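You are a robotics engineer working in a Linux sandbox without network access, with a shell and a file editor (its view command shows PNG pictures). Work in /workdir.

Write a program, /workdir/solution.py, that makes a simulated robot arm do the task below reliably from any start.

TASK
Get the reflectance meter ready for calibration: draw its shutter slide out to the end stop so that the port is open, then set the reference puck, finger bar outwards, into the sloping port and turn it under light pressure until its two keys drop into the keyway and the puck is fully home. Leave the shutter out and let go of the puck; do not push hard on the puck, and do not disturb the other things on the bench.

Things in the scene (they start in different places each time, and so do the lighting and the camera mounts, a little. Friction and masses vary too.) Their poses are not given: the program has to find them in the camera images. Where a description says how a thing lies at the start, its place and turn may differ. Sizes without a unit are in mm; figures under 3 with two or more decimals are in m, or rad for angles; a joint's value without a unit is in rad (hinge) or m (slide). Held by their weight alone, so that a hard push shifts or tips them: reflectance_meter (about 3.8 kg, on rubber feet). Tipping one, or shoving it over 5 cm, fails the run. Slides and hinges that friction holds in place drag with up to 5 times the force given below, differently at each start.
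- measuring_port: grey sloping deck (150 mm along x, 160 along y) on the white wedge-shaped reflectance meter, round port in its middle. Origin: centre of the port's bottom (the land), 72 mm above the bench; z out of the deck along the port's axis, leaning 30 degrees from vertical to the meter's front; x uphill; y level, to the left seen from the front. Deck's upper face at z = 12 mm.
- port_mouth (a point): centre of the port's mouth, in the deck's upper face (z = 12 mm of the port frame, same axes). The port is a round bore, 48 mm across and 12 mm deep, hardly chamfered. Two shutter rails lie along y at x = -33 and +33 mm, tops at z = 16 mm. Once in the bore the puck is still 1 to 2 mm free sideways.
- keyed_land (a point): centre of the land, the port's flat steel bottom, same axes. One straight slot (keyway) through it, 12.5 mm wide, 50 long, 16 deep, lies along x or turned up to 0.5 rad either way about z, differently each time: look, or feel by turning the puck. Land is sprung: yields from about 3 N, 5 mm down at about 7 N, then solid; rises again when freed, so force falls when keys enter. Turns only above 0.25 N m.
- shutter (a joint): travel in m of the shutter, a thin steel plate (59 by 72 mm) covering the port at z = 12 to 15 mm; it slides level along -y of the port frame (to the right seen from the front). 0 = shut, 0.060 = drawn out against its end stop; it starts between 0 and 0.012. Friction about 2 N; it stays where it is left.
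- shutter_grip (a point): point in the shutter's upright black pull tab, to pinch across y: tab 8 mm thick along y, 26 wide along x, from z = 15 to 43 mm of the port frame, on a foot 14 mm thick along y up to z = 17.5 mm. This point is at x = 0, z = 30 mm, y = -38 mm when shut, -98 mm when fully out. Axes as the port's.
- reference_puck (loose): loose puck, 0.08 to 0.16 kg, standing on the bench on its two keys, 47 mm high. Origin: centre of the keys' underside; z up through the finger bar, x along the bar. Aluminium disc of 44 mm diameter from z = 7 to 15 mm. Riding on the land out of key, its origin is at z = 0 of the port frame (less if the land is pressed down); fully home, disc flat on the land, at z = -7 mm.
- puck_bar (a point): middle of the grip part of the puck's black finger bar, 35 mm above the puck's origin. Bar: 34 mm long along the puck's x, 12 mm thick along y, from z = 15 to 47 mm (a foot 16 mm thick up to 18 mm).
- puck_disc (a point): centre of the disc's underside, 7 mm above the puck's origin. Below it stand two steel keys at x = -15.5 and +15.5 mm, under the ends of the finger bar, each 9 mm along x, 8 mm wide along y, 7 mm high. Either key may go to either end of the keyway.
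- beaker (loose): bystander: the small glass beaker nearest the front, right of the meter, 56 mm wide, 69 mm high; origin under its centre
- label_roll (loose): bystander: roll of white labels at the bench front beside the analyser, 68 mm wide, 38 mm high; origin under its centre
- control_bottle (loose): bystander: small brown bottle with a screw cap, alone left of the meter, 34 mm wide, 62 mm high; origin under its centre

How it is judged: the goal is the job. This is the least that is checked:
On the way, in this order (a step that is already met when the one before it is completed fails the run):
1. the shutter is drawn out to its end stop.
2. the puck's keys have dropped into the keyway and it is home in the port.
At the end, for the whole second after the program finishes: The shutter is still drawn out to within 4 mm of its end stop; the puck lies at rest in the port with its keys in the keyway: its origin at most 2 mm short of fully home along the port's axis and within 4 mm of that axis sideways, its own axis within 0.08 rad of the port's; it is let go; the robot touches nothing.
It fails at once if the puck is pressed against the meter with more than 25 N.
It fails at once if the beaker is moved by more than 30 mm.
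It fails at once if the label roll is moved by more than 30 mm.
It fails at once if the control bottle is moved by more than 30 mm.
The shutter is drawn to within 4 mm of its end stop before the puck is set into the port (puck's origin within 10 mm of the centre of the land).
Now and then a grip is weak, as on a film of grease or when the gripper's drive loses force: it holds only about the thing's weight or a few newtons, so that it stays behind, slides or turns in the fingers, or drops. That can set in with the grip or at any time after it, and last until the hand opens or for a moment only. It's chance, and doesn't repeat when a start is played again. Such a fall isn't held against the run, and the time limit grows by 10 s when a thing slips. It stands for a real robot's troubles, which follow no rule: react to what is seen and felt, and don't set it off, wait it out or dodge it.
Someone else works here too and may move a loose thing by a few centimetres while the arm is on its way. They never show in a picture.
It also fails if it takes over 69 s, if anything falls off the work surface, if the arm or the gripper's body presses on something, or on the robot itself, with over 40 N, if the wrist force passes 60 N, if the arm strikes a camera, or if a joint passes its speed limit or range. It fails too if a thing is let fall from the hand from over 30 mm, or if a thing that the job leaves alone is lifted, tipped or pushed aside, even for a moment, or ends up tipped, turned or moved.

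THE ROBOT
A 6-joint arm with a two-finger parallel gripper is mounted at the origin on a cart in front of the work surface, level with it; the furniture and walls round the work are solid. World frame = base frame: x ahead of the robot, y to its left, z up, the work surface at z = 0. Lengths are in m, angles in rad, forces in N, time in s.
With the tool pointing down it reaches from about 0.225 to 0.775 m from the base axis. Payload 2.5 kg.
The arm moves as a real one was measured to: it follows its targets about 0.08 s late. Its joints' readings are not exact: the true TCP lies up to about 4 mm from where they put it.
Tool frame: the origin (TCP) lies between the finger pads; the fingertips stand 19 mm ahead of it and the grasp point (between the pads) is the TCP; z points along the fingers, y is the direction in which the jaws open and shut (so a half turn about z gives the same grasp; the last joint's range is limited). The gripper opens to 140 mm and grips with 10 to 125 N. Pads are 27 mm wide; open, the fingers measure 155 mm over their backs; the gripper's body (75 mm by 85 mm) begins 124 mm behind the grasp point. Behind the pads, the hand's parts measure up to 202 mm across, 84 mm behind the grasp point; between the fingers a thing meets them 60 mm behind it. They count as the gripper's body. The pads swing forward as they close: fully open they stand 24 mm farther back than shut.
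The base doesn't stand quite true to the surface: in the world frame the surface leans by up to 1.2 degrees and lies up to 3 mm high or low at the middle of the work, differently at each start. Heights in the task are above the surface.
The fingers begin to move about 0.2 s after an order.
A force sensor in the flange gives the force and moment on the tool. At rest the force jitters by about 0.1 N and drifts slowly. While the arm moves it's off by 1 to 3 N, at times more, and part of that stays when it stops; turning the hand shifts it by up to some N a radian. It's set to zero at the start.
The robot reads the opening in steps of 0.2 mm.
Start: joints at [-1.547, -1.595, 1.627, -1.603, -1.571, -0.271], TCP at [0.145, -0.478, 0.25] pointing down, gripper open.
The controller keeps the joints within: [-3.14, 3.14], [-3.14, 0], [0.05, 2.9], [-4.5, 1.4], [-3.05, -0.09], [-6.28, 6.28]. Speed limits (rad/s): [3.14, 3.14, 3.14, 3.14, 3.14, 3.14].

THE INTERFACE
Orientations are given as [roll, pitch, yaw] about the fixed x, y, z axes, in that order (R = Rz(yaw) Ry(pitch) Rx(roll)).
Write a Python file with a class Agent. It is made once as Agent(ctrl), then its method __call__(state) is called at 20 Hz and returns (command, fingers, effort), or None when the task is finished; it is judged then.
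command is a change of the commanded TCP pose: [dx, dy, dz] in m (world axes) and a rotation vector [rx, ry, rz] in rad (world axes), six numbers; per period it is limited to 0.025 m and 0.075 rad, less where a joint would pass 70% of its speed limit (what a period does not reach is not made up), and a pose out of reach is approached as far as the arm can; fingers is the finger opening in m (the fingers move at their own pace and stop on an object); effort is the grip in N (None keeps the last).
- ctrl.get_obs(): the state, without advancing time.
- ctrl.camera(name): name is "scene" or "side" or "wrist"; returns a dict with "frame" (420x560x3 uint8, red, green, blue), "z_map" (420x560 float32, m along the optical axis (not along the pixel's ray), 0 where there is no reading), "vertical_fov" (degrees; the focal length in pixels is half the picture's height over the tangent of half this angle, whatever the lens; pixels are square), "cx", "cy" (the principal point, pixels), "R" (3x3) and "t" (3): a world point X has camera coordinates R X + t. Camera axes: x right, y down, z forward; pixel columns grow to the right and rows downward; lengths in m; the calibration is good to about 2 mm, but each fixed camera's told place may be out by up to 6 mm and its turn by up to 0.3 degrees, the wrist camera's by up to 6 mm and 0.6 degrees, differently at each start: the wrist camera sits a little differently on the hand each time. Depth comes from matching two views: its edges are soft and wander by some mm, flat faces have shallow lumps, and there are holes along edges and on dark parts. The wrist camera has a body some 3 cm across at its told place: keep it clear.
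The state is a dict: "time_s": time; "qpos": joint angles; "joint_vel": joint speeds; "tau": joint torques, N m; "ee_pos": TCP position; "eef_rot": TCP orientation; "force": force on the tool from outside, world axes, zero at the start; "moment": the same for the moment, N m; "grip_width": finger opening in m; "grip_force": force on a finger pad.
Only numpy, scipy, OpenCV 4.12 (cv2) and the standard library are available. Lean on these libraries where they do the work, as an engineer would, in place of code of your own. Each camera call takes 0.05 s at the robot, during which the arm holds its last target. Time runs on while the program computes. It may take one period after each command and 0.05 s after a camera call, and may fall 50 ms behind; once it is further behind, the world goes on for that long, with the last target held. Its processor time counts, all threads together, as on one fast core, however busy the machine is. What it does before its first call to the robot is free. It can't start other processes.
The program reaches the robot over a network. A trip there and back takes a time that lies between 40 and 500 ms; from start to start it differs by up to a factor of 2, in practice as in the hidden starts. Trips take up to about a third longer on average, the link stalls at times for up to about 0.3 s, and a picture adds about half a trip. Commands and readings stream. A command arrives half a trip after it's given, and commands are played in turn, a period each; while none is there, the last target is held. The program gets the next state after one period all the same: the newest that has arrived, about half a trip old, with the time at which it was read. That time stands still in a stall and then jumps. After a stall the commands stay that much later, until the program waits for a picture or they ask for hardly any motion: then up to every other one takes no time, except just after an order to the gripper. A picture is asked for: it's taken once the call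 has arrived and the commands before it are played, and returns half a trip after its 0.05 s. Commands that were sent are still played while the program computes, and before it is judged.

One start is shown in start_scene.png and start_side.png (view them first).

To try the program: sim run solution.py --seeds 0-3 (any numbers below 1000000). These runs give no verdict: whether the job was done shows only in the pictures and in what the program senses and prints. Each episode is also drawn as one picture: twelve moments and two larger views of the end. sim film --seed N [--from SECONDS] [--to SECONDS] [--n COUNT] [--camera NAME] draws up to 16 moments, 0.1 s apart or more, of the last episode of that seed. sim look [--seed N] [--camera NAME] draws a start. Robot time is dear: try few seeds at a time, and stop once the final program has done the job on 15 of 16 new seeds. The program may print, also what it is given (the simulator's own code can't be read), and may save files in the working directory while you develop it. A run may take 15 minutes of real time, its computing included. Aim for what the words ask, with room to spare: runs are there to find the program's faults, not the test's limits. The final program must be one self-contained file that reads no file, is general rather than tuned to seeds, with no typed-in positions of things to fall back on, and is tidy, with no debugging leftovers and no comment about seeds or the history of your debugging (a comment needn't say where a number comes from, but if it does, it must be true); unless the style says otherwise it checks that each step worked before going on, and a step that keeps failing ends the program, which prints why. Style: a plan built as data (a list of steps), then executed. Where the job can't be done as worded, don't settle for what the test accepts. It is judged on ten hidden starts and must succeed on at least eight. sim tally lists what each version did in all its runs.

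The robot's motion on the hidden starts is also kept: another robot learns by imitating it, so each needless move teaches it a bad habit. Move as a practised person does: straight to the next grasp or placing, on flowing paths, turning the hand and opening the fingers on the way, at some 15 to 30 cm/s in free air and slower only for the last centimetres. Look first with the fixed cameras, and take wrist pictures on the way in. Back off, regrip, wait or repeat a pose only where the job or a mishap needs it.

View /workdir/start_scene.png

View /workdir/start_side.png

```bash
cd /workdir; ls -la; sim --help; sim run --help; sim look --help; sim film --help; python3 -V; nproc; python3 -c "import matplotlib"
```

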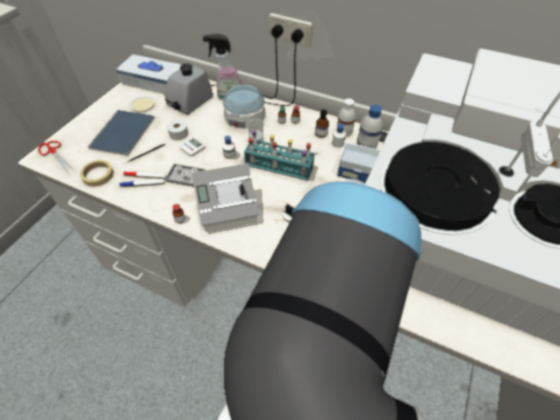

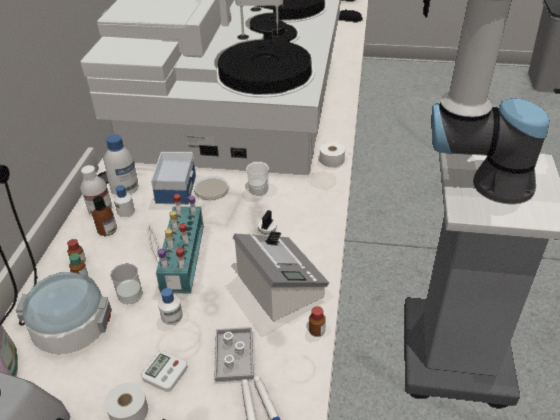

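```text
total 616
drwxr-xr-x  3 agent agent   4096 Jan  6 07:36 .
drwxr-xr-x 23 root  root    4096 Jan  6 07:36 ..
drwxr-xr-x  2 agent agent   4096 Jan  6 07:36 pics
-rw-r--r--  1 agent agent 264036 Jan  1  1970 start_scene.png
-rw-r--r--  1 agent agent 349358 Jan  1  1970 start_side.png
usage: sim [-h] {run,look,film,tally} ...

positional arguments:
  {run,look,film,tally}

options:
  -h, --help            show this help message and exit
usage: sim run [-h] [--seeds SEEDS] [--film] program

positional arguments:
  program

options:
  -h, --help     show this help message and exit
  --seeds SEEDS
  --film
usage: sim look [-h] [--seed SEED] [--camera CAMERA]

options:
  -h, --help       show this help message and exit
  --seed SEED
  --camera CAMERA
usage: sim film [-h] [--seed SEED] [--from START] [--to STOP] [--n N]
                [--camera CAMERA]

options:
  -h, --help       show this help message and exit
  --seed SEED
  --from START
  --to STOP
  --n N
  --camera CAMERA
Python 3.13.15
4
Traceback (most recent call last):
  File "<string>", line 1, in <module>
    import matplotlib
ModuleNotFoundError: No module named 'matplotlib'
```

```bash
cd /workdir; mkdir -p data; cat > grab.py <<'E'
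import numpy as np, pickle, time, os
class Agent:
    def __init__(s, ctrl):
        s.c=ctrl
    def __call__(s, st):
        d={'st':st}
        for n in ('scene','side','wrist'):
            d[n]=s.c.camera(n)
            print(n, s.c.get_obs()['time_s'])
        i=len(os.listdir('/workdir/data'))
        pickle.dump(d,open(f'/workdir/data/g{i}.pkl','wb'))
        print(i, st)
        return None
E
sim run grab.py --seeds 0-5; ls data pics; sim look --seed 1 --camera side
```

```text
seed 0: ran (1.96 s)
  peaks (forces smoothed over 0.04 s; joint_speed as a share of its limit): {'wrist_N': 0.04, 'joint_speed': 0.0}
  printed:
    scene 0.1583
    side 0.375
    wrist 0.6083
    3 {'time_s': 0.0, 'qpos': array([-1.547304, -1.5945  ,  1.6272  , -1.6035  , -1.5708  , -0.271308]), 'joint_vel': array([ 0.00145258, -0.00042946, -0.00183819, -0.00126572, -0.00125713,
           -0.0003262 ]), 'tau': array([-1.27681851e-01, -2.21015195e+01, -2.37318957e+01, -2.72074460e+00,
            3.53994807e-03,  2.12218746e-02]), 'ee_pos': array([ 0.14527748, -0.47843794,  0.25019886]), 'eef_rot': array([ 3.14158813e+00, -2.55445470e-06, -1.27599600e+00]), 'force': array([0., 0., 0.]), 'moment': array([-4.76335004e-05, -6.70218568e-04,  4.05422182e-04]), 'grip_force': 0.0, 'grip_width': 0.14007}
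seed 1: ran (1.87 s)
  peaks (forces smoothed over 0.04 s; joint_speed as a share of its limit): {'wrist_N': 0.03, 'joint_speed': 0.0}
  printed:
    scene 0.1417
    side 0.3417
    wrist 0.5333
    2 {'time_s': 0.0, 'qpos': array([-1.547304, -1.5945  ,  1.6272  , -1.6035  , -1.5708  , -0.271296]), 'joint_vel': array([-0.00062947,  0.00023574, -0.00221348,  0.0003746 ,  0.00228075,
            0.00198906]), 'tau': array([  0.45348969, -22.67950925, -23.6735573 ,  -2.69000758,
             0.09363929,   0.04940126]), 'ee_pos': array([ 0.14527748, -0.47843794,  0.25019886]), 'eef_rot': array([ 3.14158813e+00, -2.55450898e-06, -1.27600800e+00]), 'force': array([0., 0., 0.]), 'moment': array([0.00776821, 0.00517851, 0.00292715]), 'grip_force': 0.0, 'grip_width': 0.14007}
seed 2: ran (1.83 s)
  peaks (forces smoothed over 0.04 s; joint_speed as a share of its limit): {'wrist_N': 0.03, 'joint_speed': 0.0}
  printed:
    scene 0.225
    side 0.375
    wrist 0.5083
    1 {'time_s': 0.0, 'qpos': array([-1.547292, -1.5945  ,  1.6272  , -1.6035  , -1.5708  , -0.271296]), 'joint_vel': array([-0.00075024, -0.00118632,  0.00069742,  0.00147762,  0.00076606,
           -0.00120237]), 'tau': array([-2.60831694e-01, -2.21026481e+01, -2.37393432e+01, -2.72662774e+00,
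            8.16037491e-04, -3.82264322e-02]), 'ee_pos': array([ 0.14528322, -0.47843619,  0.25019886]), 'eef_rot': array([ 3.14158813e+00, -2.55450898e-06, -1.27599600e+00]), 'force': array([0., 0., 0.]), 'moment': array([-0.00011925,  0.00112855,  0.00085103]), 'grip_force': 0.0, 'grip_width': 0.14007}
seed 3: ran (1.75 s)
  peaks (forces smoothed over 0.04 s; joint_speed as a share of its limit): {'wrist_N': 0.02, 'joint_speed': 0.0}
  printed:
    scene 0.1167
    side 0.2667
    wrist 0.425
    0 {'time_s': 0.0, 'qpos': array([-1.547304, -1.5945  ,  1.6272  , -1.6035  , -1.570788, -0.271296]), 'joint_vel': array([-0.00063539,  0.00138736, -0.00023622,  0.00115689, -0.00049063,
           -0.00100146]), 'tau': array([-5.32167222e-01, -2.25446920e+01, -2.37266891e+01, -2.65050374e+00,
           -5.05919764e-03, -7.63216798e-03]), 'ee_pos': array([ 0.14528138, -0.47843785,  0.25019886]), 'eef_rot': array([-3.14158562e+00, -5.77027209e-06, -1.27600800e+00]), 'force': array([0., 0., 0.]), 'moment': array([-0.00611548,  0.00095785,  0.00466199]), 'grip_force': 0.0, 'grip_width': 0.14007}
seed 4: ran (1.72 s)
  peaks (forces smoothed over 0.04 s; joint_speed as a share of its limit): {'wrist_N': 0.02, 'joint_speed': 0.0}
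  printed:
    scene 0.125
    side 0.25
    wrist 0.3917
    4 {'time_s': 0.0, 'qpos': array([-1.547304, -1.5945  ,  1.6272  , -1.6035  , -1.5708  , -0.271296]), 'joint_vel': array([-0.00030579,  0.00067642, -0.00102822, -0.00091892, -0.00102481,
            0.00045337]), 'tau': array([ 3.66504967e-01, -2.28784171e+01, -2.37088128e+01, -2.67328775e+00,
           -1.67014522e-02, -2.90519904e-02]), 'ee_pos': array([ 0.14527748, -0.47843794,  0.25019886]), 'eef_rot': array([ 3.14158813e+00, -2.55450898e-06, -1.27600800e+00]), 'force': array([0., 0., 0.]), 'moment': array([ 0.00108484, -0.00202901,  0.00949477]), 'grip_force': 0.0, 'grip_width': 0.14007}
seed 5: ran (2.07 s)
  peaks (forces smoothed over 0.04 s; joint_speed as a share of its limit): {'wrist_N': 0.02, 'joint_speed': 0.0}
  printed:
    scene 0.1167
    side 0.5083
    wrist 0.7083
    5 {'time_s': 0.0, 'qpos': array([-1.547292, -1.5945  ,  1.6272  , -1.6035  , -1.5708  , -0.271308]), 'joint_vel': array([ 0.00027388,  0.00210058, -0.00179593, -0.00117786,  0.00025486,
            0.0002724 ]), 'tau': array([ -0.23407566, -22.09316944, -23.8129373 ,  -2.68743024,
            -0.05350907,   0.02472179]), 'ee_pos': array([ 0.14528322, -0.47843619,  0.25019886]), 'eef_rot': array([ 3.14158813e+00, -2.55445470e-06, -1.27598400e+00]), 'force': array([0., 0., 0.]), 'moment': array([-0.00913768, -0.00321382, -0.00077957]), 'grip_force': 0.0, 'grip_width': 0.14007}
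6 run
data:
g0.pkl
g1.pkl
g2.pkl
g3.pkl
g4.pkl
g5.pkl

pics:
picture: /workdir/pics/look_1.png
```

```bash
cd /workdir; cat > v.py <<'E'
import pickle,numpy as np,cv2
np.set_printoptions(precision=3,suppress=True)
for cam in ('scene','side','wrist'):
    ims=[]
    for i in range(6):
        d=pickle.load(open(f'data/g{i}.pkl','rb'));c=d[cam]
        print(cam,i,c['vertical_fov'],c['cx'],c['cy'],-c['R'].T@c['t'],c['R'][2],c['R'][0])
        ims.append(c['frame'][...,::-1])
    cv2.imwrite(f'pics/{cam}.png',np.vstack([np.hstack(ims[:3]),np.hstack(ims[3:])]))
E
python3 v.py
```

View /workdir/pics/scene.png

View /workdir/pics/side.png

View /workdir/pics/wrist.png

```text
scene 0 58.45269518951816 277.07732898886303 210.91284642608215 [-0.043 -0.027  0.861] [ 0.562  0.306 -0.768] [ 0.502 -0.865  0.023]
scene 1 58.45269518951816 277.07732898886303 210.91284642608215 [-0.038 -0.046  0.865] [ 0.553  0.296 -0.779] [ 0.46  -0.888 -0.011]
scene 2 58.45269518951816 277.07732898886303 210.91284642608215 [-0.    -0.014  0.875] [ 0.545  0.291 -0.786] [ 0.46  -0.888 -0.011]
scene 3 58.45269518951816 277.07732898886303 210.91284642608215 [-0.03  -0.043  0.863] [ 0.546  0.297 -0.783] [ 0.442 -0.896 -0.032]
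scene 4 58.45269518951816 277.07732898886303 210.91284642608215 [-0.009 -0.008  0.898] [ 0.533  0.267 -0.803] [ 0.449 -0.894  0.001]
scene 5 58.45269518951816 277.07732898886303 210.91284642608215 [-0.024 -0.021  0.859] [ 0.576  0.3   -0.76 ] [ 0.437 -0.899 -0.024]
side 0 39.25659830052807 280.4385142329013 208.3965249390252 [0.343 1.254 0.952] [ 0.141 -0.738 -0.66 ] [-0.982 -0.189  0.001]
side 1 39.25659830052807 280.4385142329013 208.3965249390252 [0.381 1.249 0.968] [ 0.124 -0.736 -0.665] [-0.989 -0.144 -0.025]
side 2 39.25659830052807 280.4385142329013 208.3965249390252 [0.396 1.268 0.961] [ 0.09  -0.752 -0.653] [-0.992 -0.128  0.011]
side 3 39.25659830052807 280.4385142329013 208.3965249390252 [0.362 1.252 0.951] [ 0.118 -0.751 -0.65 ] [-0.989 -0.146 -0.011]
side 4 39.25659830052807 280.4385142329013 208.3965249390252 [0.38  1.272 0.962] [ 0.119 -0.758 -0.641] [-0.983 -0.183  0.034]
side 5 39.25659830052807 280.4385142329013 208.3965249390252 [0.391 1.24  0.962] [ 0.1   -0.732 -0.674] [-0.993 -0.119 -0.018]
wrist 0 55.80543178411031 279.8549782011376 206.11960187128267 [ 0.191 -0.543  0.455] [-0.065  0.216 -0.974] [-0.957 -0.29  -0.   ]
wrist 1 55.80543178411031 279.8549782011376 206.11960187128267 [ 0.191 -0.543  0.455] [-0.065  0.216 -0.974] [-0.957 -0.29  -0.   ]
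wrist 2 55.80543178411031 279.8549782011376 206.11960187128267 [ 0.191 -0.543  0.455] [-0.065  0.216 -0.974] [-0.957 -0.29  -0.   ]
wrist 3 55.80543178411031 279.8549782011376 206.11960187128267 [ 0.191 -0.543  0.455] [-0.065  0.216 -0.974] [-0.957 -0.29  -0.   ]
wrist 4 55.80543178411031 279.8549782011376 206.11960187128267 [ 0.191 -0.543  0.455] [-0.065  0.216 -0.974] [-0.957 -0.29  -0.   ]
wrist 5 55.80543178411031 279.8549782011376 206.11960187128267 [ 0.191 -0.543  0.455] [-0.065  0.216 -0.974] [-0.957 -0.29  -0.   ]
```

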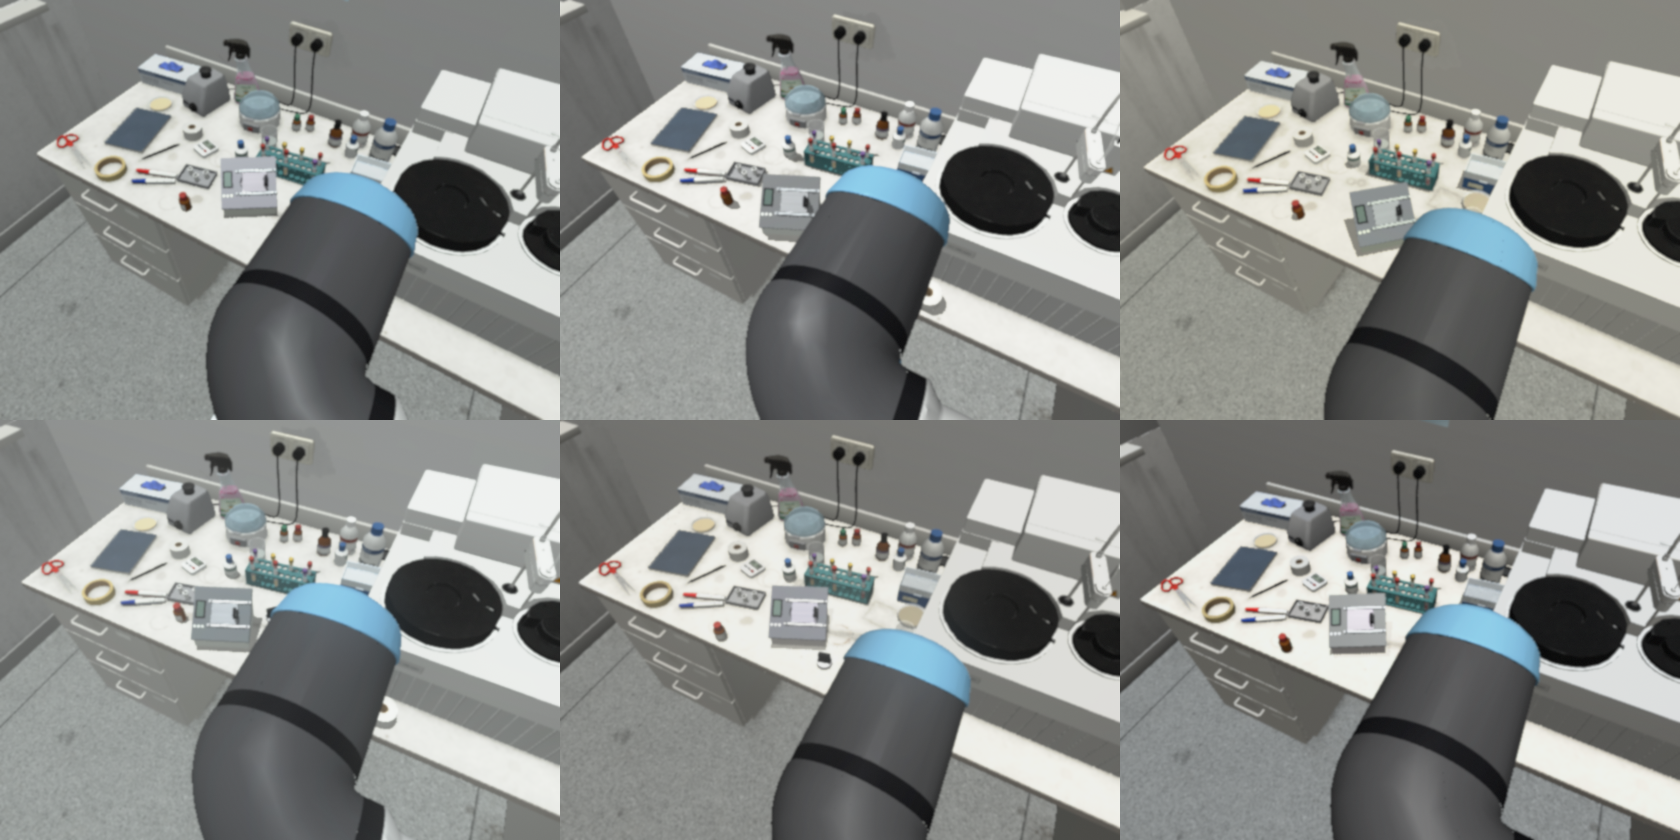

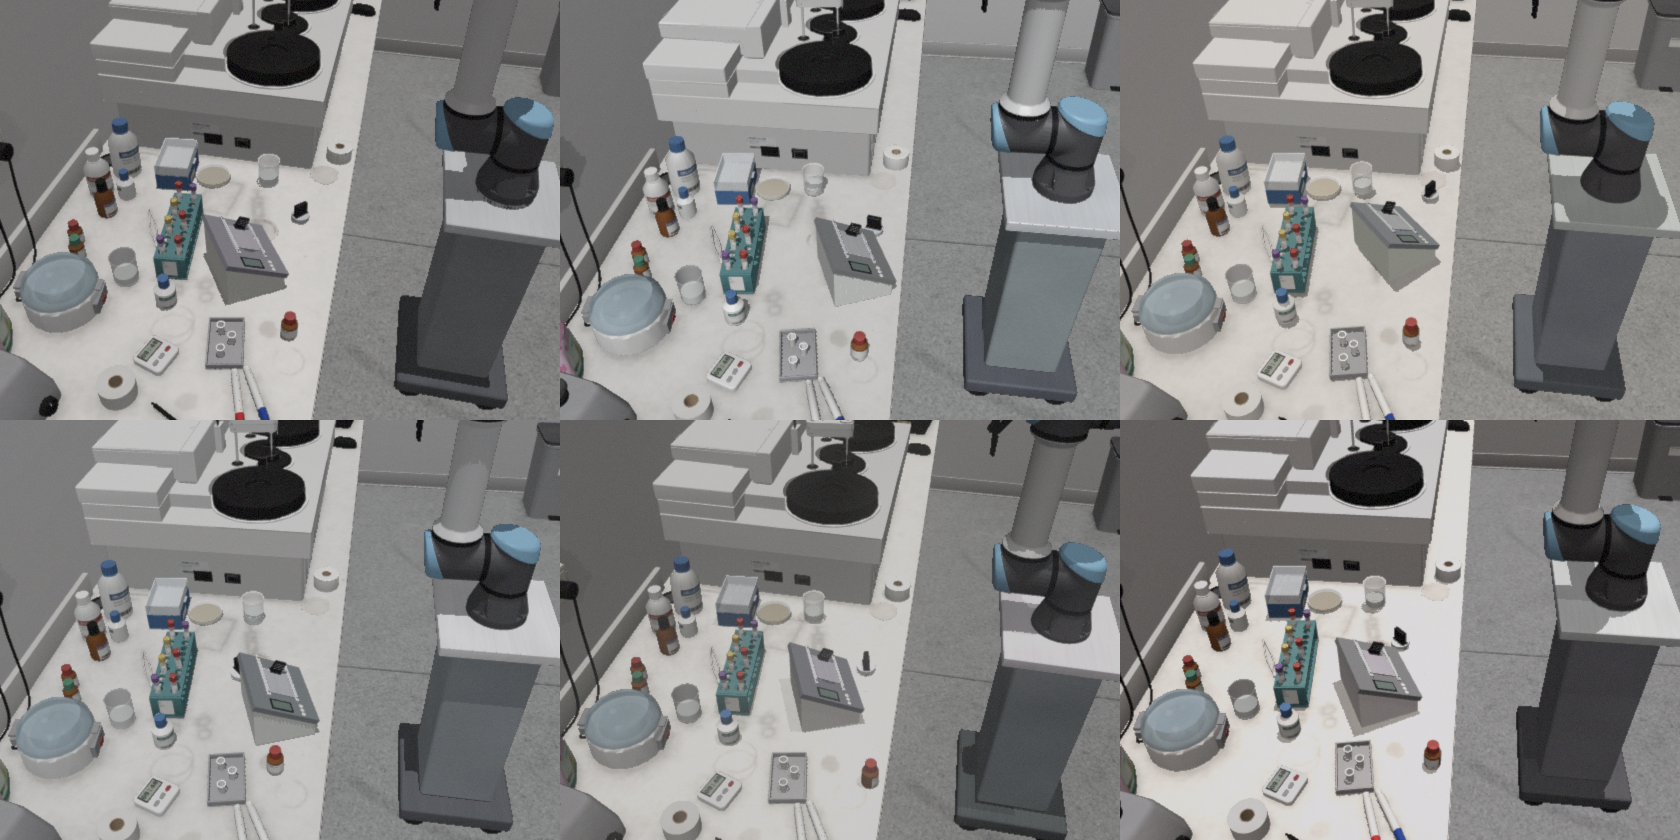

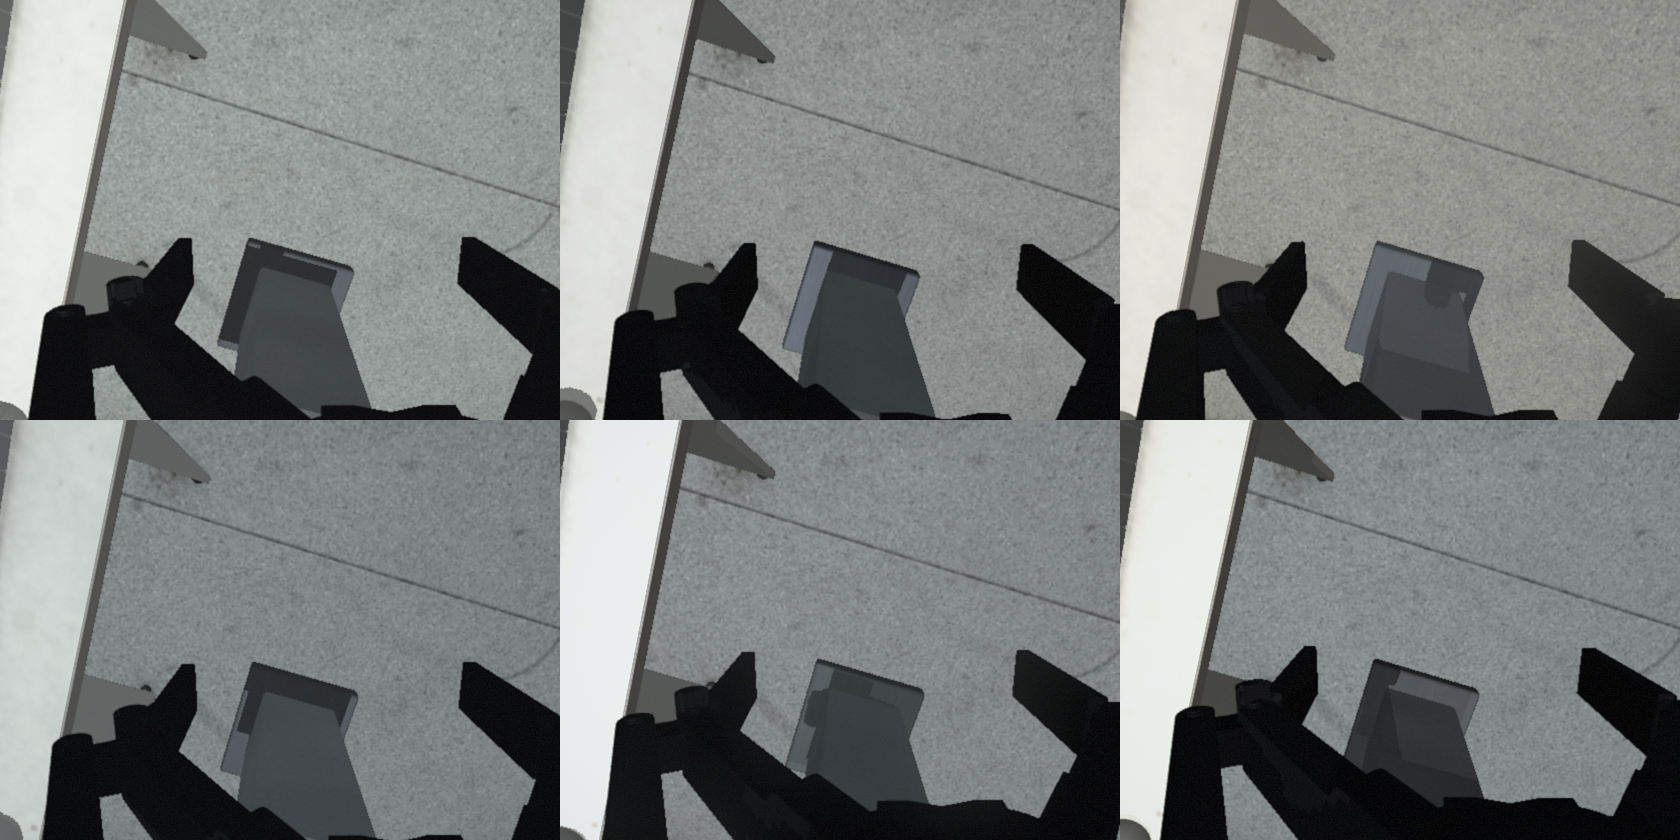

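```bash
cd /workdir; cat > u.py <<'E'
import pickle,numpy as np,cv2
np.set_printoptions(precision=4,suppress=True,linewidth=160)
def cloud(c):
    z=c['z_map'];h,w=z.shape;f=h/2/np.tan(np.radians(c['vertical_fov'])/2)
    u,v=np.meshgrid(np.arange(w),np.arange(h))
    P=np.dstack([(u-c['cx'])/f*z,(v-c['cy'])/f*z,z])
    return (P-c['t'])@c['R'],z>0
def top(c,x0=0.2,x1=0.8,y0=-0.3,y1=0.5,res=0.0015,zmax=0.15):
    P,ok=cloud(c);P=P[ok];col=c['frame'][ok]
    H=int((x1-x0)/res);W=int((y1-y0)/res)
    r=((x1-P[:,0])/res).astype(int);q=((y1-P[:,1])/res).astype(int)
    m=(r>=0)&(r<H)&(q>=0)&(q<W)&(P[:,2]<0.3)&(P[:,2]>-0.03)
    r,q,P,col=r[m],q[m],P[m],col[m];o=np.argsort(P[:,2])
    a=np.zeros((H,W,3),np.uint8);b=a.copy()
    hc=cv2.applyColorMap(np.clip((P[:,2]+0.01)/zmax*255,0,255).astype(np.uint8)[:,None],cv2.COLORMAP_JET)[:,0]
    a[r[o],q[o]]=col[o][:,::-1];b[r[o],q[o]]=hc[o]
    return a,b
E
cat > v.py <<'E'
from u import *
from scipy.spatial.transform import Rotation as Ro
rows=[]
for i in (0,3,4):
    d=pickle.load(open(f'data/g{i}.pkl','rb'))
    a,b=top(d['side'],res=0.002);c,e=top(d['scene'],res=0.002)
    rows.append(np.hstack([a,b,c,e]))
cv2.imwrite('pics/top.png',np.vstack(rows))
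st=d['st'];R=Ro.from_euler('xyz',st['eef_rot']).as_matrix();c=d['wrist']
print(R.T@(-c['R'].T@c['t']-st['ee_pos']));print(R.T@c['R'].T)
E
python3 v.py
```

View /workdir/pics/top.png

```text
[ 0.075  -0.0248 -0.2049]
[[-0.0003 -0.9743 -0.2252]
 [ 1.     -0.0002 -0.0003]
 [ 0.0002 -0.2252  0.9743]]
```

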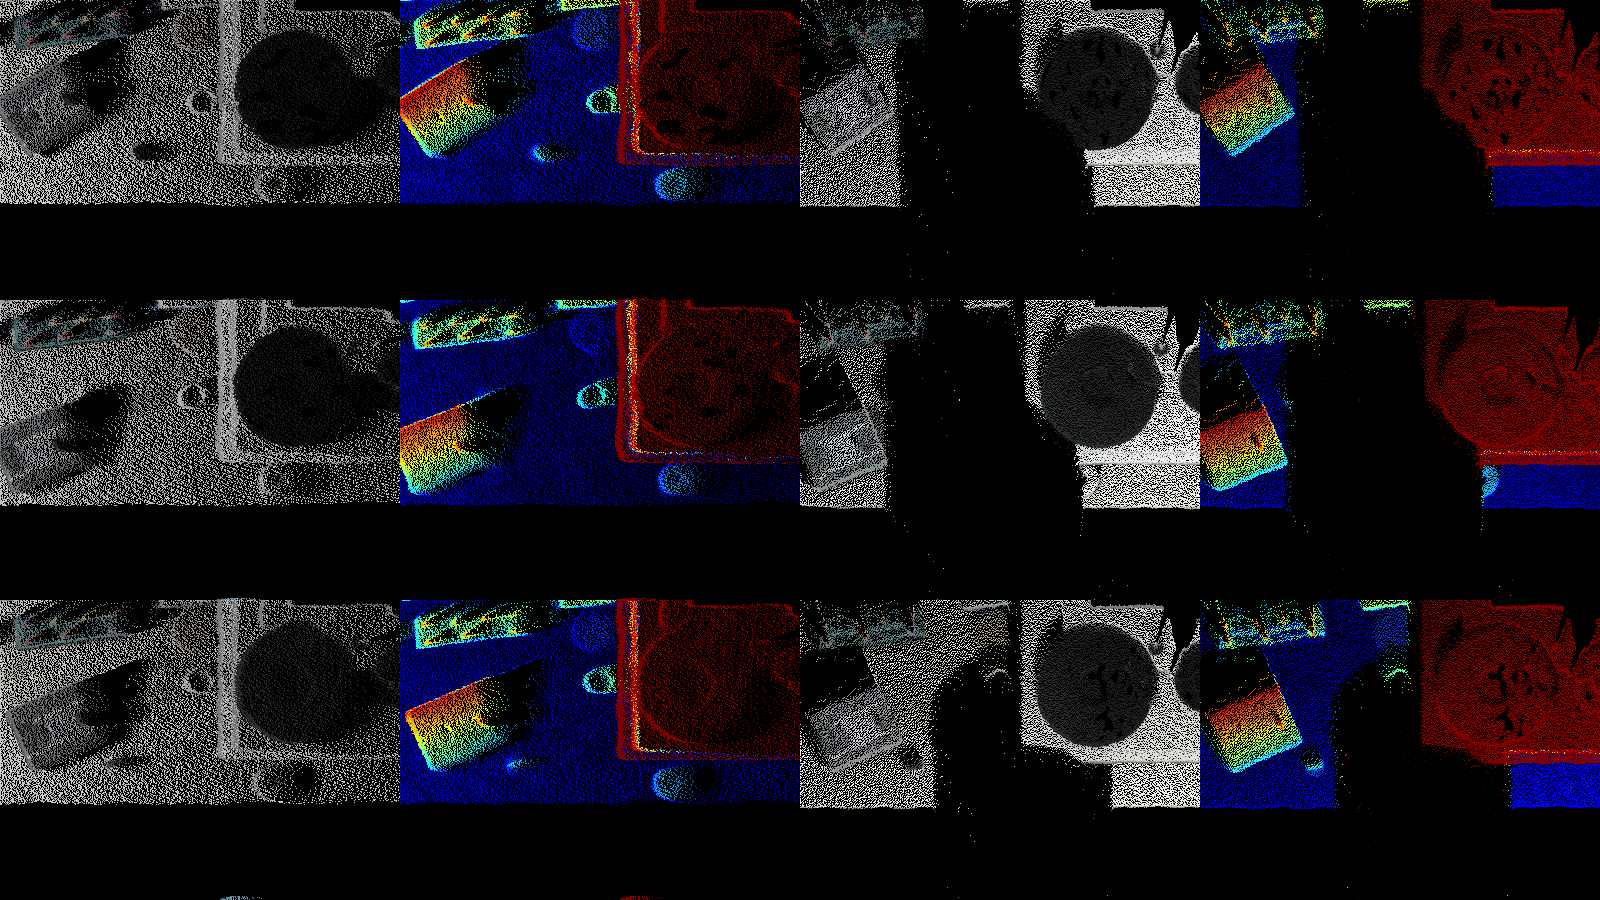

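```bash
cd /workdir; cat > v.py <<'E'
from u import *
from scipy.spatial.transform import Rotation as Ro
rows=[]
for i in (0,2,4):
    d=pickle.load(open(f'data/g{i}.pkl','rb'))
    c=d['wrist'];im=c['frame'][200:360,120:560,::-1]
    im=(255*(im/255.)**0.5).astype(np.uint8)
    z=c['z_map'][200:360,120:560]
    zc=cv2.applyColorMap(np.clip((z-0.1)/0.15*255,0,255).astype(np.uint8),cv2.COLORMAP_JET);zc[z==0]=0
    rows.append(cv2.resize(np.hstack([im,zc]),None,fx=2,fy=2,interpolation=cv2.INTER_NEAREST))
cv2.imwrite('pics/a.png',np.vstack(rows))
P=np.vstack([(lambda p,o:p[o])(*cloud(d[k])) for k in('side','scene')])
print('     ',' '.join('%4d'%(y*100) for y in np.arange(.7,-.6,-.05)))
for x in np.arange(.8,.3,-.05):
    r=[]
    for y in np.arange(.7,-.6,-.05):
        m=(abs(P[:,0]-x)<.025)&(abs(P[:,1]-y)<.025)
        r.append('%4d'%(np.percentile(P[m,2],98)*1000) if m.sum()>10 else '    ')
    print('%.2f '%x,' '.join(r))
E
python3 v.py
```

View /workdir/pics/a.png

```text
        70   64   59   54   49   44   39   34   29   24   19   14    9    4    0   -5  -10  -15  -20  -25  -30  -35  -40  -45  -50  -55
0.80     4    1    0    4   56   59   54   79   79   85   67   74   75  235  262  339  359  359  360  372  353  337  321               
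0.75    34   10    2   62   52   97   98  101   96  100   40   18   30  236  260  273  275  274  428  394  337  278  275               
0.70    33   19    8   71   64   95   63   78   57    8    5   19   42  237  274  276  277  276  441  399  281  274  282 -726 -728 -729
0.65    15   18    3    7    0    1    3  114   70   24   15   60   69  256  276  277  277  277  402  404  278  272  295  282  272  270
0.60     4   18   21   18  111  120  118  119   85   22   20   46   61  254  276  278  277  278  404  406  271  286  267  273  274  271
0.55    15   16   20   12  114  116  108  108   83   27    5    1    4  238  276  278  277  278  276  241  243  243  235  272  272  272
0.50    17   14    7    7   10   88   82   74   59   38   20    4    2  239  244  277  276  267  241  241  240  240  233  236  239  248
0.45    10    6   48   30    8   59   56    8   43   50   38    4    4    4   39  265  234  199  219  199  216  198   10   11    9    7
0.40     5    5   64   57    8    8    7    8    8   11   29    3    3    4   37   40  115   11   11   10   11   11   10   11   10    1
0.35  -736 -736 -732 -735 -736 -736                -734 -737 -734 -736 -736 -733  335 -674 -733 -637 -731 -734 -733 -732 -725 -734 -735
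```

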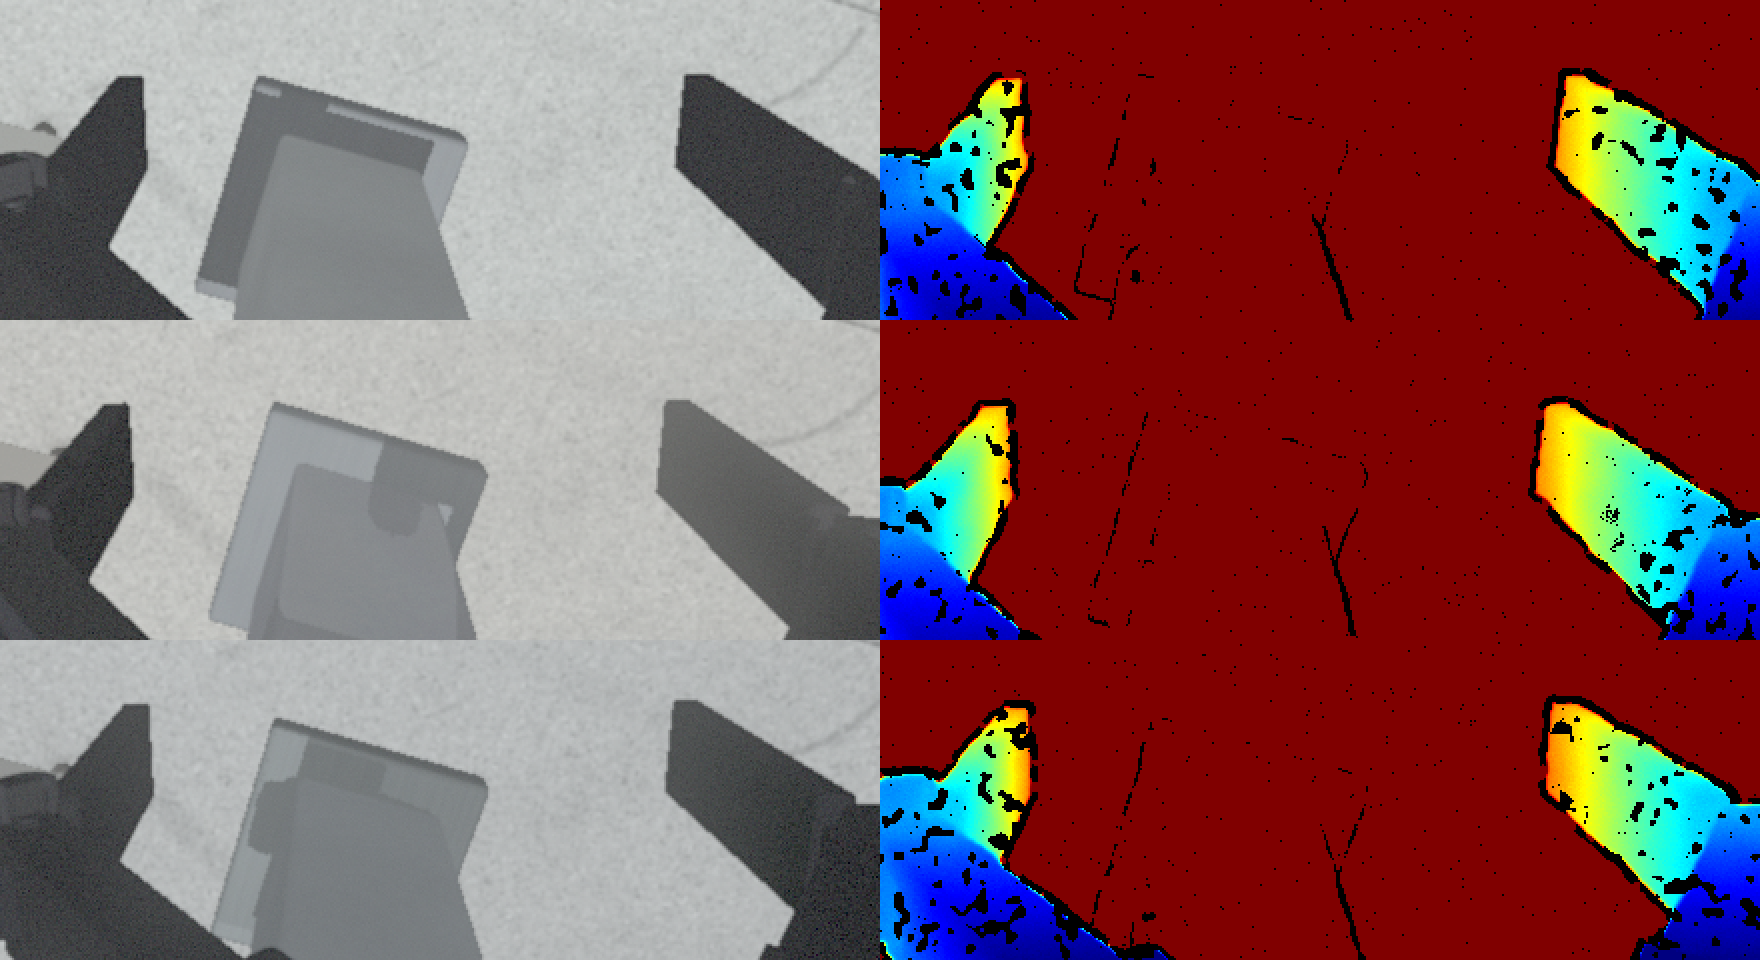

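```bash
cd /workdir; cat > p1.py <<'E'
import numpy as np, cv2
from scipy.spatial.transform import Rotation as Rot
cv2.setNumThreads(1)
UP=np.array([0,0,1.])
def unit(v): return v/np.linalg.norm(v)
def fit_plane(p, tol):
    keep=np.ones(len(p),bool)
    for k in (4,2,1,1):
        c=p[keep].mean(0); n=np.linalg.eigh(np.cov(p[keep].T))[1][:,0]
        keep=np.abs((p-c)@n)<k*tol
    return c,(n if n[2]>0 else -n)
def cloud(c):
    z=c['z_map'];h,w=z.shape;f=h/2/np.tan(np.radians(c['vertical_fov'])/2)
    u,v=np.meshgrid(np.arange(w),np.arange(h))
    P=np.dstack([(u-c['cx'])/f*z,(v-c['cy'])/f*z,z])
    return ((P-c['t'])@c['R']).astype(np.float32),z>0
def find_meter(c):
    P,ok=cloud(c)
    flat=P[ok&(np.abs(P[...,2])<0.02)&(P[...,0]>0.3)][::7]
    b0,up=fit_plane(flat,0.003)
    h=(P-b0)@up
    w=ok.astype(np.float32)
    S=cv2.blur(P*w[...,None],(7,7))/np.maximum(cv2.blur(w,(7,7)),1e-3)[...,None]
    N=np.cross(cv2.Sobel(S,-1,0,1,ksize=5),cv2.Sobel(S,-1,1,0,ksize=5))
    N/=np.linalg.norm(N,axis=2,keepdims=True)+1e-12
    tilt=np.degrees(np.arccos(np.clip(N@up,-1,1)))
    m=ok&(abs(tilt-30)<12)&(h>0.035)&(h<0.13)&(N[...,0]<0)
    n,lab,stats,_=cv2.connectedComponentsWithStats(cv2.morphologyEx(m.astype(np.uint8),cv2.MORPH_OPEN,np.ones((3,3),np.uint8)))
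    best=None
    for i in 1+np.argsort(-stats[1:,4])[:4]:
        c0,nz=fit_plane(P[lab==i],0.002)
        on=ok&(abs((P-c0)@nz)<0.005)&(h>0.035)&(h<0.13)&(np.linalg.norm(P-c0,axis=2)<0.2)
        _,l2=cv2.connectedComponents(on.astype(np.uint8))
        ids=np.bincount(l2[(lab==i)&on],minlength=2); ids[0]=0
        p=P[l2==ids.argmax()]
        c0,nz=fit_plane(p,0.002)
        y=unit(np.cross(nz,up)); x=np.cross(y,nz)
        q=(p-c0)@np.c_[x,y]
        lo,hi=np.percentile(q,[1,99],axis=0)
        o=c0+np.c_[x,y]@((lo+hi)/2)-0.012*nz
        print('   ',stats[i,4],len(p),'tilt %.1f'%np.degrees(np.arccos(nz@up)),'yaw %.3f'%np.arctan2(-y[0],y[1]),hi-lo,o,(o-b0)@up)
if __name__=='__main__':
    import pickle,time
    np.set_printoptions(precision=4,suppress=True)
    for i in range(6):
        d=pickle.load(open(f'data/g{i}.pkl','rb'))
        for k in('side','scene'):
            t=time.process_time();print(i,k);find_meter(d[k]);print(time.process_time()-t)
E
OMP_NUM_THREADS=1 python3 p1.py
```

```text
0 side
    1993 2655 tilt 29.1 yaw 0.590 [0.1455 0.1564] [0.5838 0.4141 0.0777] 0.07394989410856946
    223 1631 tilt 2.6 yaw 1.051 [0.0938 0.101 ] [0.9065 0.5787 0.103 ] 0.09214809352990694
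    129 753 tilt 43.5 yaw -0.235 [0.0424 0.0799] [0.8745 0.8202 0.104 ] 0.09390208299998255
    128 796 tilt 4.0 yaw 0.042 [0.0319 0.3908] [1.0696 0.276  0.0712] 0.05682920674143915
0.064485924
0 scene
    1679 2335 tilt 29.9 yaw 0.574 [0.1405 0.1471] [0.5818 0.4096 0.0723] 0.0706128940365638
    82 305 tilt 21.1 yaw -0.099 [0.0514 0.2929] [1.0727 0.9346 0.0689] 0.053389109216483426
    80 411 tilt 2.8 yaw 1.197 [0.1069 0.1078] [0.9059 0.5737 0.0981] 0.08789778237065049
    72 217 tilt 45.9 yaw -1.269 [0.1226 0.2374] [0.9677 0.6433 0.0867] 0.07477117917975744
0.056389314999999995
1 side
    2048 2632 tilt 29.2 yaw 0.386 [0.1458 0.1536] [0.5035 0.3885 0.0661] 0.07355636843500965
    245 985 tilt 21.3 yaw 0.051 [0.0365 0.3854] [1.0854 0.2682 0.0525] 0.057981154199365344
    225 986 tilt 4.1 yaw 2.400 [0.1158 0.1162] [0.9232 0.5846 0.0865] 0.08777431331859116
    66 490 tilt 7.1 yaw 1.057 [0.0718 0.0387] [0.8876 0.8168 0.1002] 0.09776798216583661
0.061817622000000017
1 scene
    1898 2543 tilt 29.7 yaw 0.384 [0.141  0.1488] [0.4909 0.3857 0.0745] 0.07200202615692311
    148 468 tilt 4.2 yaw 0.436 [0.0978 0.1078] [0.9007 0.5766 0.0994] 0.09083971594560714
    66 186 tilt 40.7 yaw 0.065 [0.0381 0.1866] [0.9426 1.0163 0.0822] 0.06485170166845729
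    40 168 tilt 32.6 yaw -1.390 [0.1579 0.1636] [0.9428 0.8997 0.0845] 0.06938493473846265
0.05809507700000005
2 side
    1325 1757 tilt 30.5 yaw 0.690 [0.1444 0.1526] [0.5242 0.3155 0.0746] 0.07509610774454893
    278 1152 tilt 12.1 yaw 0.353 [0.079  0.0866] [0.8888 0.5758 0.0822] 0.08939286179187275
    167 733 tilt 36.5 yaw -1.214 [0.047  0.0697] [0.8999 0.6216 0.0758] 0.0833695057883238
    145 798 tilt 8.1 yaw -0.004 [0.0254 0.3773] [1.0743 0.2208 0.0469] 0.056124952566252065
0.05729386599999997
2 scene
    1852 2610 tilt 29.3 yaw 0.701 [0.14   0.1455] [0.5295 0.3129 0.0718] 0.07221568015446052
    110 314 tilt 28.0 yaw -1.455 [0.1731 0.2207] [0.9758 0.8908 0.0653] 0.06947313650919269
    93 338 tilt 9.6 yaw 0.758 [0.0705 0.0981] [0.8974 0.5597 0.0851] 0.08919586829866162
    86 379 tilt 16.7 yaw -0.301 [0.1133 0.1827] [0.9304 1.0432 0.0505] 0.053640474311833684
0.053093791
3 side
    2114 2786 tilt 29.1 yaw 0.386 [0.1431 0.1522] [0.5045 0.4302 0.0728] 0.07456609315851705
    299 1649 tilt 5.4 yaw -0.480 [0.0933 0.0973] [0.8992 0.5887 0.0917] 0.09282219104291141
    223 679 tilt 31.7 yaw -0.012 [0.0378 0.0549] [0.8727 0.8097 0.0979] 0.09609112103765646
    103 655 tilt 18.2 yaw 0.148 [0.0672 0.3728] [1.0764 0.2133 0.0541] 0.06058353783696894
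0.057085355999999976
3 scene
    1922 2605 tilt 30.2 yaw 0.379 [0.141  0.1486] [0.5048 0.419  0.0784] 0.07192336602420557
    125 205 tilt 18.1 yaw 2.967 [0.1182 0.2131] [0.9212 0.6128 0.0831] 0.07387758884616785
    105 205 tilt 36.7 yaw 2.967 [0.1187 0.2673] [0.9248 0.8845 0.0784] 0.06471604060904017
    42 100 tilt 75.4 yaw -0.790 [0.0591 0.0976] [0.7701 0.3245 0.0713] 0.06657797110773318
0.054322952999999896
4 side
    2085 2598 tilt 30.5 yaw 0.411 [0.1481 0.1515] [0.5497 0.3957 0.0707] 0.07202328555417241
    292 1687 tilt 2.1 yaw -1.170 [0.0989 0.1034] [0.9098 0.5899 0.0832] 0.08964114324014384
    162 736 tilt 33.7 yaw -0.104 [0.03   0.0736] [0.8792 0.818  0.0917] 0.09819440747250043
    104 801 tilt 7.3 yaw -0.123 [0.0648 0.3759] [1.073  0.3629 0.0485] 0.05651000013456873
0.05594611500000002
4 scene
    1797 2509 tilt 29.7 yaw 0.401 [0.1406 0.1466] [0.545  0.3912 0.0758] 0.0715677543562779
    78 276 tilt 13.1 yaw 0.492 [0.0576 0.0927] [0.8807 0.5692 0.0895] 0.0895519370644048
    65 353 tilt 2.8 yaw 0.819 [0.094 0.11 ] [0.9064 0.8029 0.0972] 0.09829622021251731
    65 226 tilt 34.5 yaw 0.052 [0.043  0.2124] [0.9463 1.021  0.0598] 0.06200245974831106
0.054995322999999985
5 side
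    2144 2688 tilt 28.8 yaw 0.524 [0.147  0.1575] [0.5588 0.4127 0.0756] 0.07244501772418609
    357 1724 tilt 3.3 yaw -0.293 [0.1028 0.1047] [0.904  0.5862 0.0975] 0.09079543660849725
    83 321 tilt 86.7 yaw 3.020 [0.0416 0.0829] [0.8573 0.8051 0.1037] 0.09284926663858252
    62 348 tilt 34.5 yaw -0.313 [0.027  0.0434] [0.8766 0.826  0.109 ] 0.09775105502955615
0.05753105700000005
5 scene
    1803 2527 tilt 29.9 yaw 0.479 [0.1403 0.15  ] [0.5611 0.4078 0.0713] 0.0718778046970891
    144 353 tilt 34.0 yaw -1.133 [0.1614 0.2674] [0.9757 0.9033 0.0817] 0.07415524193370332
    80 362 tilt 7.8 yaw 0.645 [0.0723 0.1033] [0.9001 0.5658 0.0925] 0.09037958373187747
    75 365 tilt 33.6 yaw 0.010 [0.0885 0.2066] [0.9334 1.0186 0.0639] 0.05459807784055657
0.05510352299999999
```

```bash
cd /workdir; python3 - <<'E'
s=open('p1.py').read().split("if __name__")[0]
s=s[:s.index("        print('   '")]+"        return o,np.c_[x,y,nz]\n"
s+='''
import pickle,os
DT=0.05
class Agent:
    def __init__(s,c):
        s.c=c;s.g=s.run();s.f=0.14;s.log=[];s.pics=[];s.e=None
    def __call__(s,st):
        s.st=st
        try: cmd=next(s.g)
        except StopIteration:
            i=len([f for f in os.listdir('/workdir/data') if f[0]=='p'])
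            pickle.dump((s.log,s.pics),open(f'/workdir/data/p{i}.pkl','wb'));print('saved',i)
            return None
        s.log.append((st,s.p.copy(),s.R.copy(),s.f))
        return cmd,s.f,s.e
    def to(s,p,R):
        d=np.r_[p-s.p,Rot.from_matrix(R@s.R.T).as_rotvec()];s.p,s.R=p,R;return d
    def move(s,pts,R,v=0.25):
        pts=np.array([s.p]+pts);R0=s.R;rv=Rot.from_matrix(R@R0.T).as_rotvec()
        L=np.linalg.norm(np.diff(pts,axis=0),axis=1).sum()
        n=int(max(L/v*1.5,np.linalg.norm(rv)/0.8*1.5,0.5)/DT)
        for k in range(1,n+1):
            u=k/n;u=u*u*(3-2*u);q=pts
            while len(q)>1:q=q[:-1]*(1-u)+q[1:]*u
            yield s.to(q[0],Rot.from_rotvec(rv*u).as_matrix()@R0)
    def wait(s,n):
        for _ in range(n): yield np.zeros(6)
    def pic(s,tag,n='wrist'):
        c=s.c.camera(n);s.pics.append((tag,c,s.c.get_obs(),s.p.copy(),s.R.copy()));return c
    def run(s):
        s.p=s.st['ee_pos'].copy();s.R=Rot.from_euler('xyz',s.st['eef_rot']).as_matrix()
        s.pic('start')
        o,M=find_meter(s.pic('side','side'));s.pics.append(('meter',o,M))
        H=M@np.diag([1,-1,-1.]);s.f=0.05
        yield from s.move([np.array([0.33,0.05,0.27]),o+M@[0,-0.044,0.11]],H)
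        s.pic('tab0')
        yield from s.wait(6)
        s.pic('tab');s.pic('scene','scene');s.pic('side2','side')
        yield from s.move([o+M@[0,-0.044,0.08]],H)
        yield from s.wait(6)
        s.pic('tab2')
        D=Rot.from_euler('z',0.4).as_matrix()@np.diag([1,-1,-1.])
        yield from s.move([np.array([0.5,0.22,0.2])],D)
        yield from s.wait(6)
        s.pic('puck')
'''
open('probe.py','w').write(s)
E
sim run probe.py --seeds 0-2
cat > v.py <<'E'
from u import *
rows=[]
for i in range(3):
    log,pics=pickle.load(open(f'data/p{i}.pkl','rb'));d={p[0]:p[1] for p in pics}
    rows.append(np.hstack([d[k]['frame'][...,::-1] for k in('tab','tab2','puck')]))
cv2.imwrite('pics/a.png',np.vstack(rows))
E
python3 v.py
```

View /workdir/pics/a.png

```text
seed 0: ran (10.97 s, 0.06 s of it while the program computed)
  peaks (forces smoothed over 0.04 s; joint_speed as a share of its limit): {'wrist_N': 1.4, 'joint_speed': 0.46}
  printed:
    saved 1
seed 1: ran (10.49 s, 0.06 s of it while the program computed)
  peaks (forces smoothed over 0.04 s; joint_speed as a share of its limit): {'wrist_N': 0.73, 'joint_speed': 0.35}
  printed:
    saved 2
seed 2: ran (10.44 s, 0.06 s of it while the program computed)
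  peaks (forces smoothed over 0.04 s; joint_speed as a share of its limit): {'wrist_N': 1.36, 'joint_speed': 0.48}; upsets: ['reference_puck was moved 19 mm at 4.4 s']
  printed:
    saved 0
seed 0 drawn, picture: /workdir/pics/film_9_0.png
seed 1 drawn, picture: /workdir/pics/film_9_1.png
seed 2 drawn, picture: /workdir/pics/film_9_2.png
3 run
```

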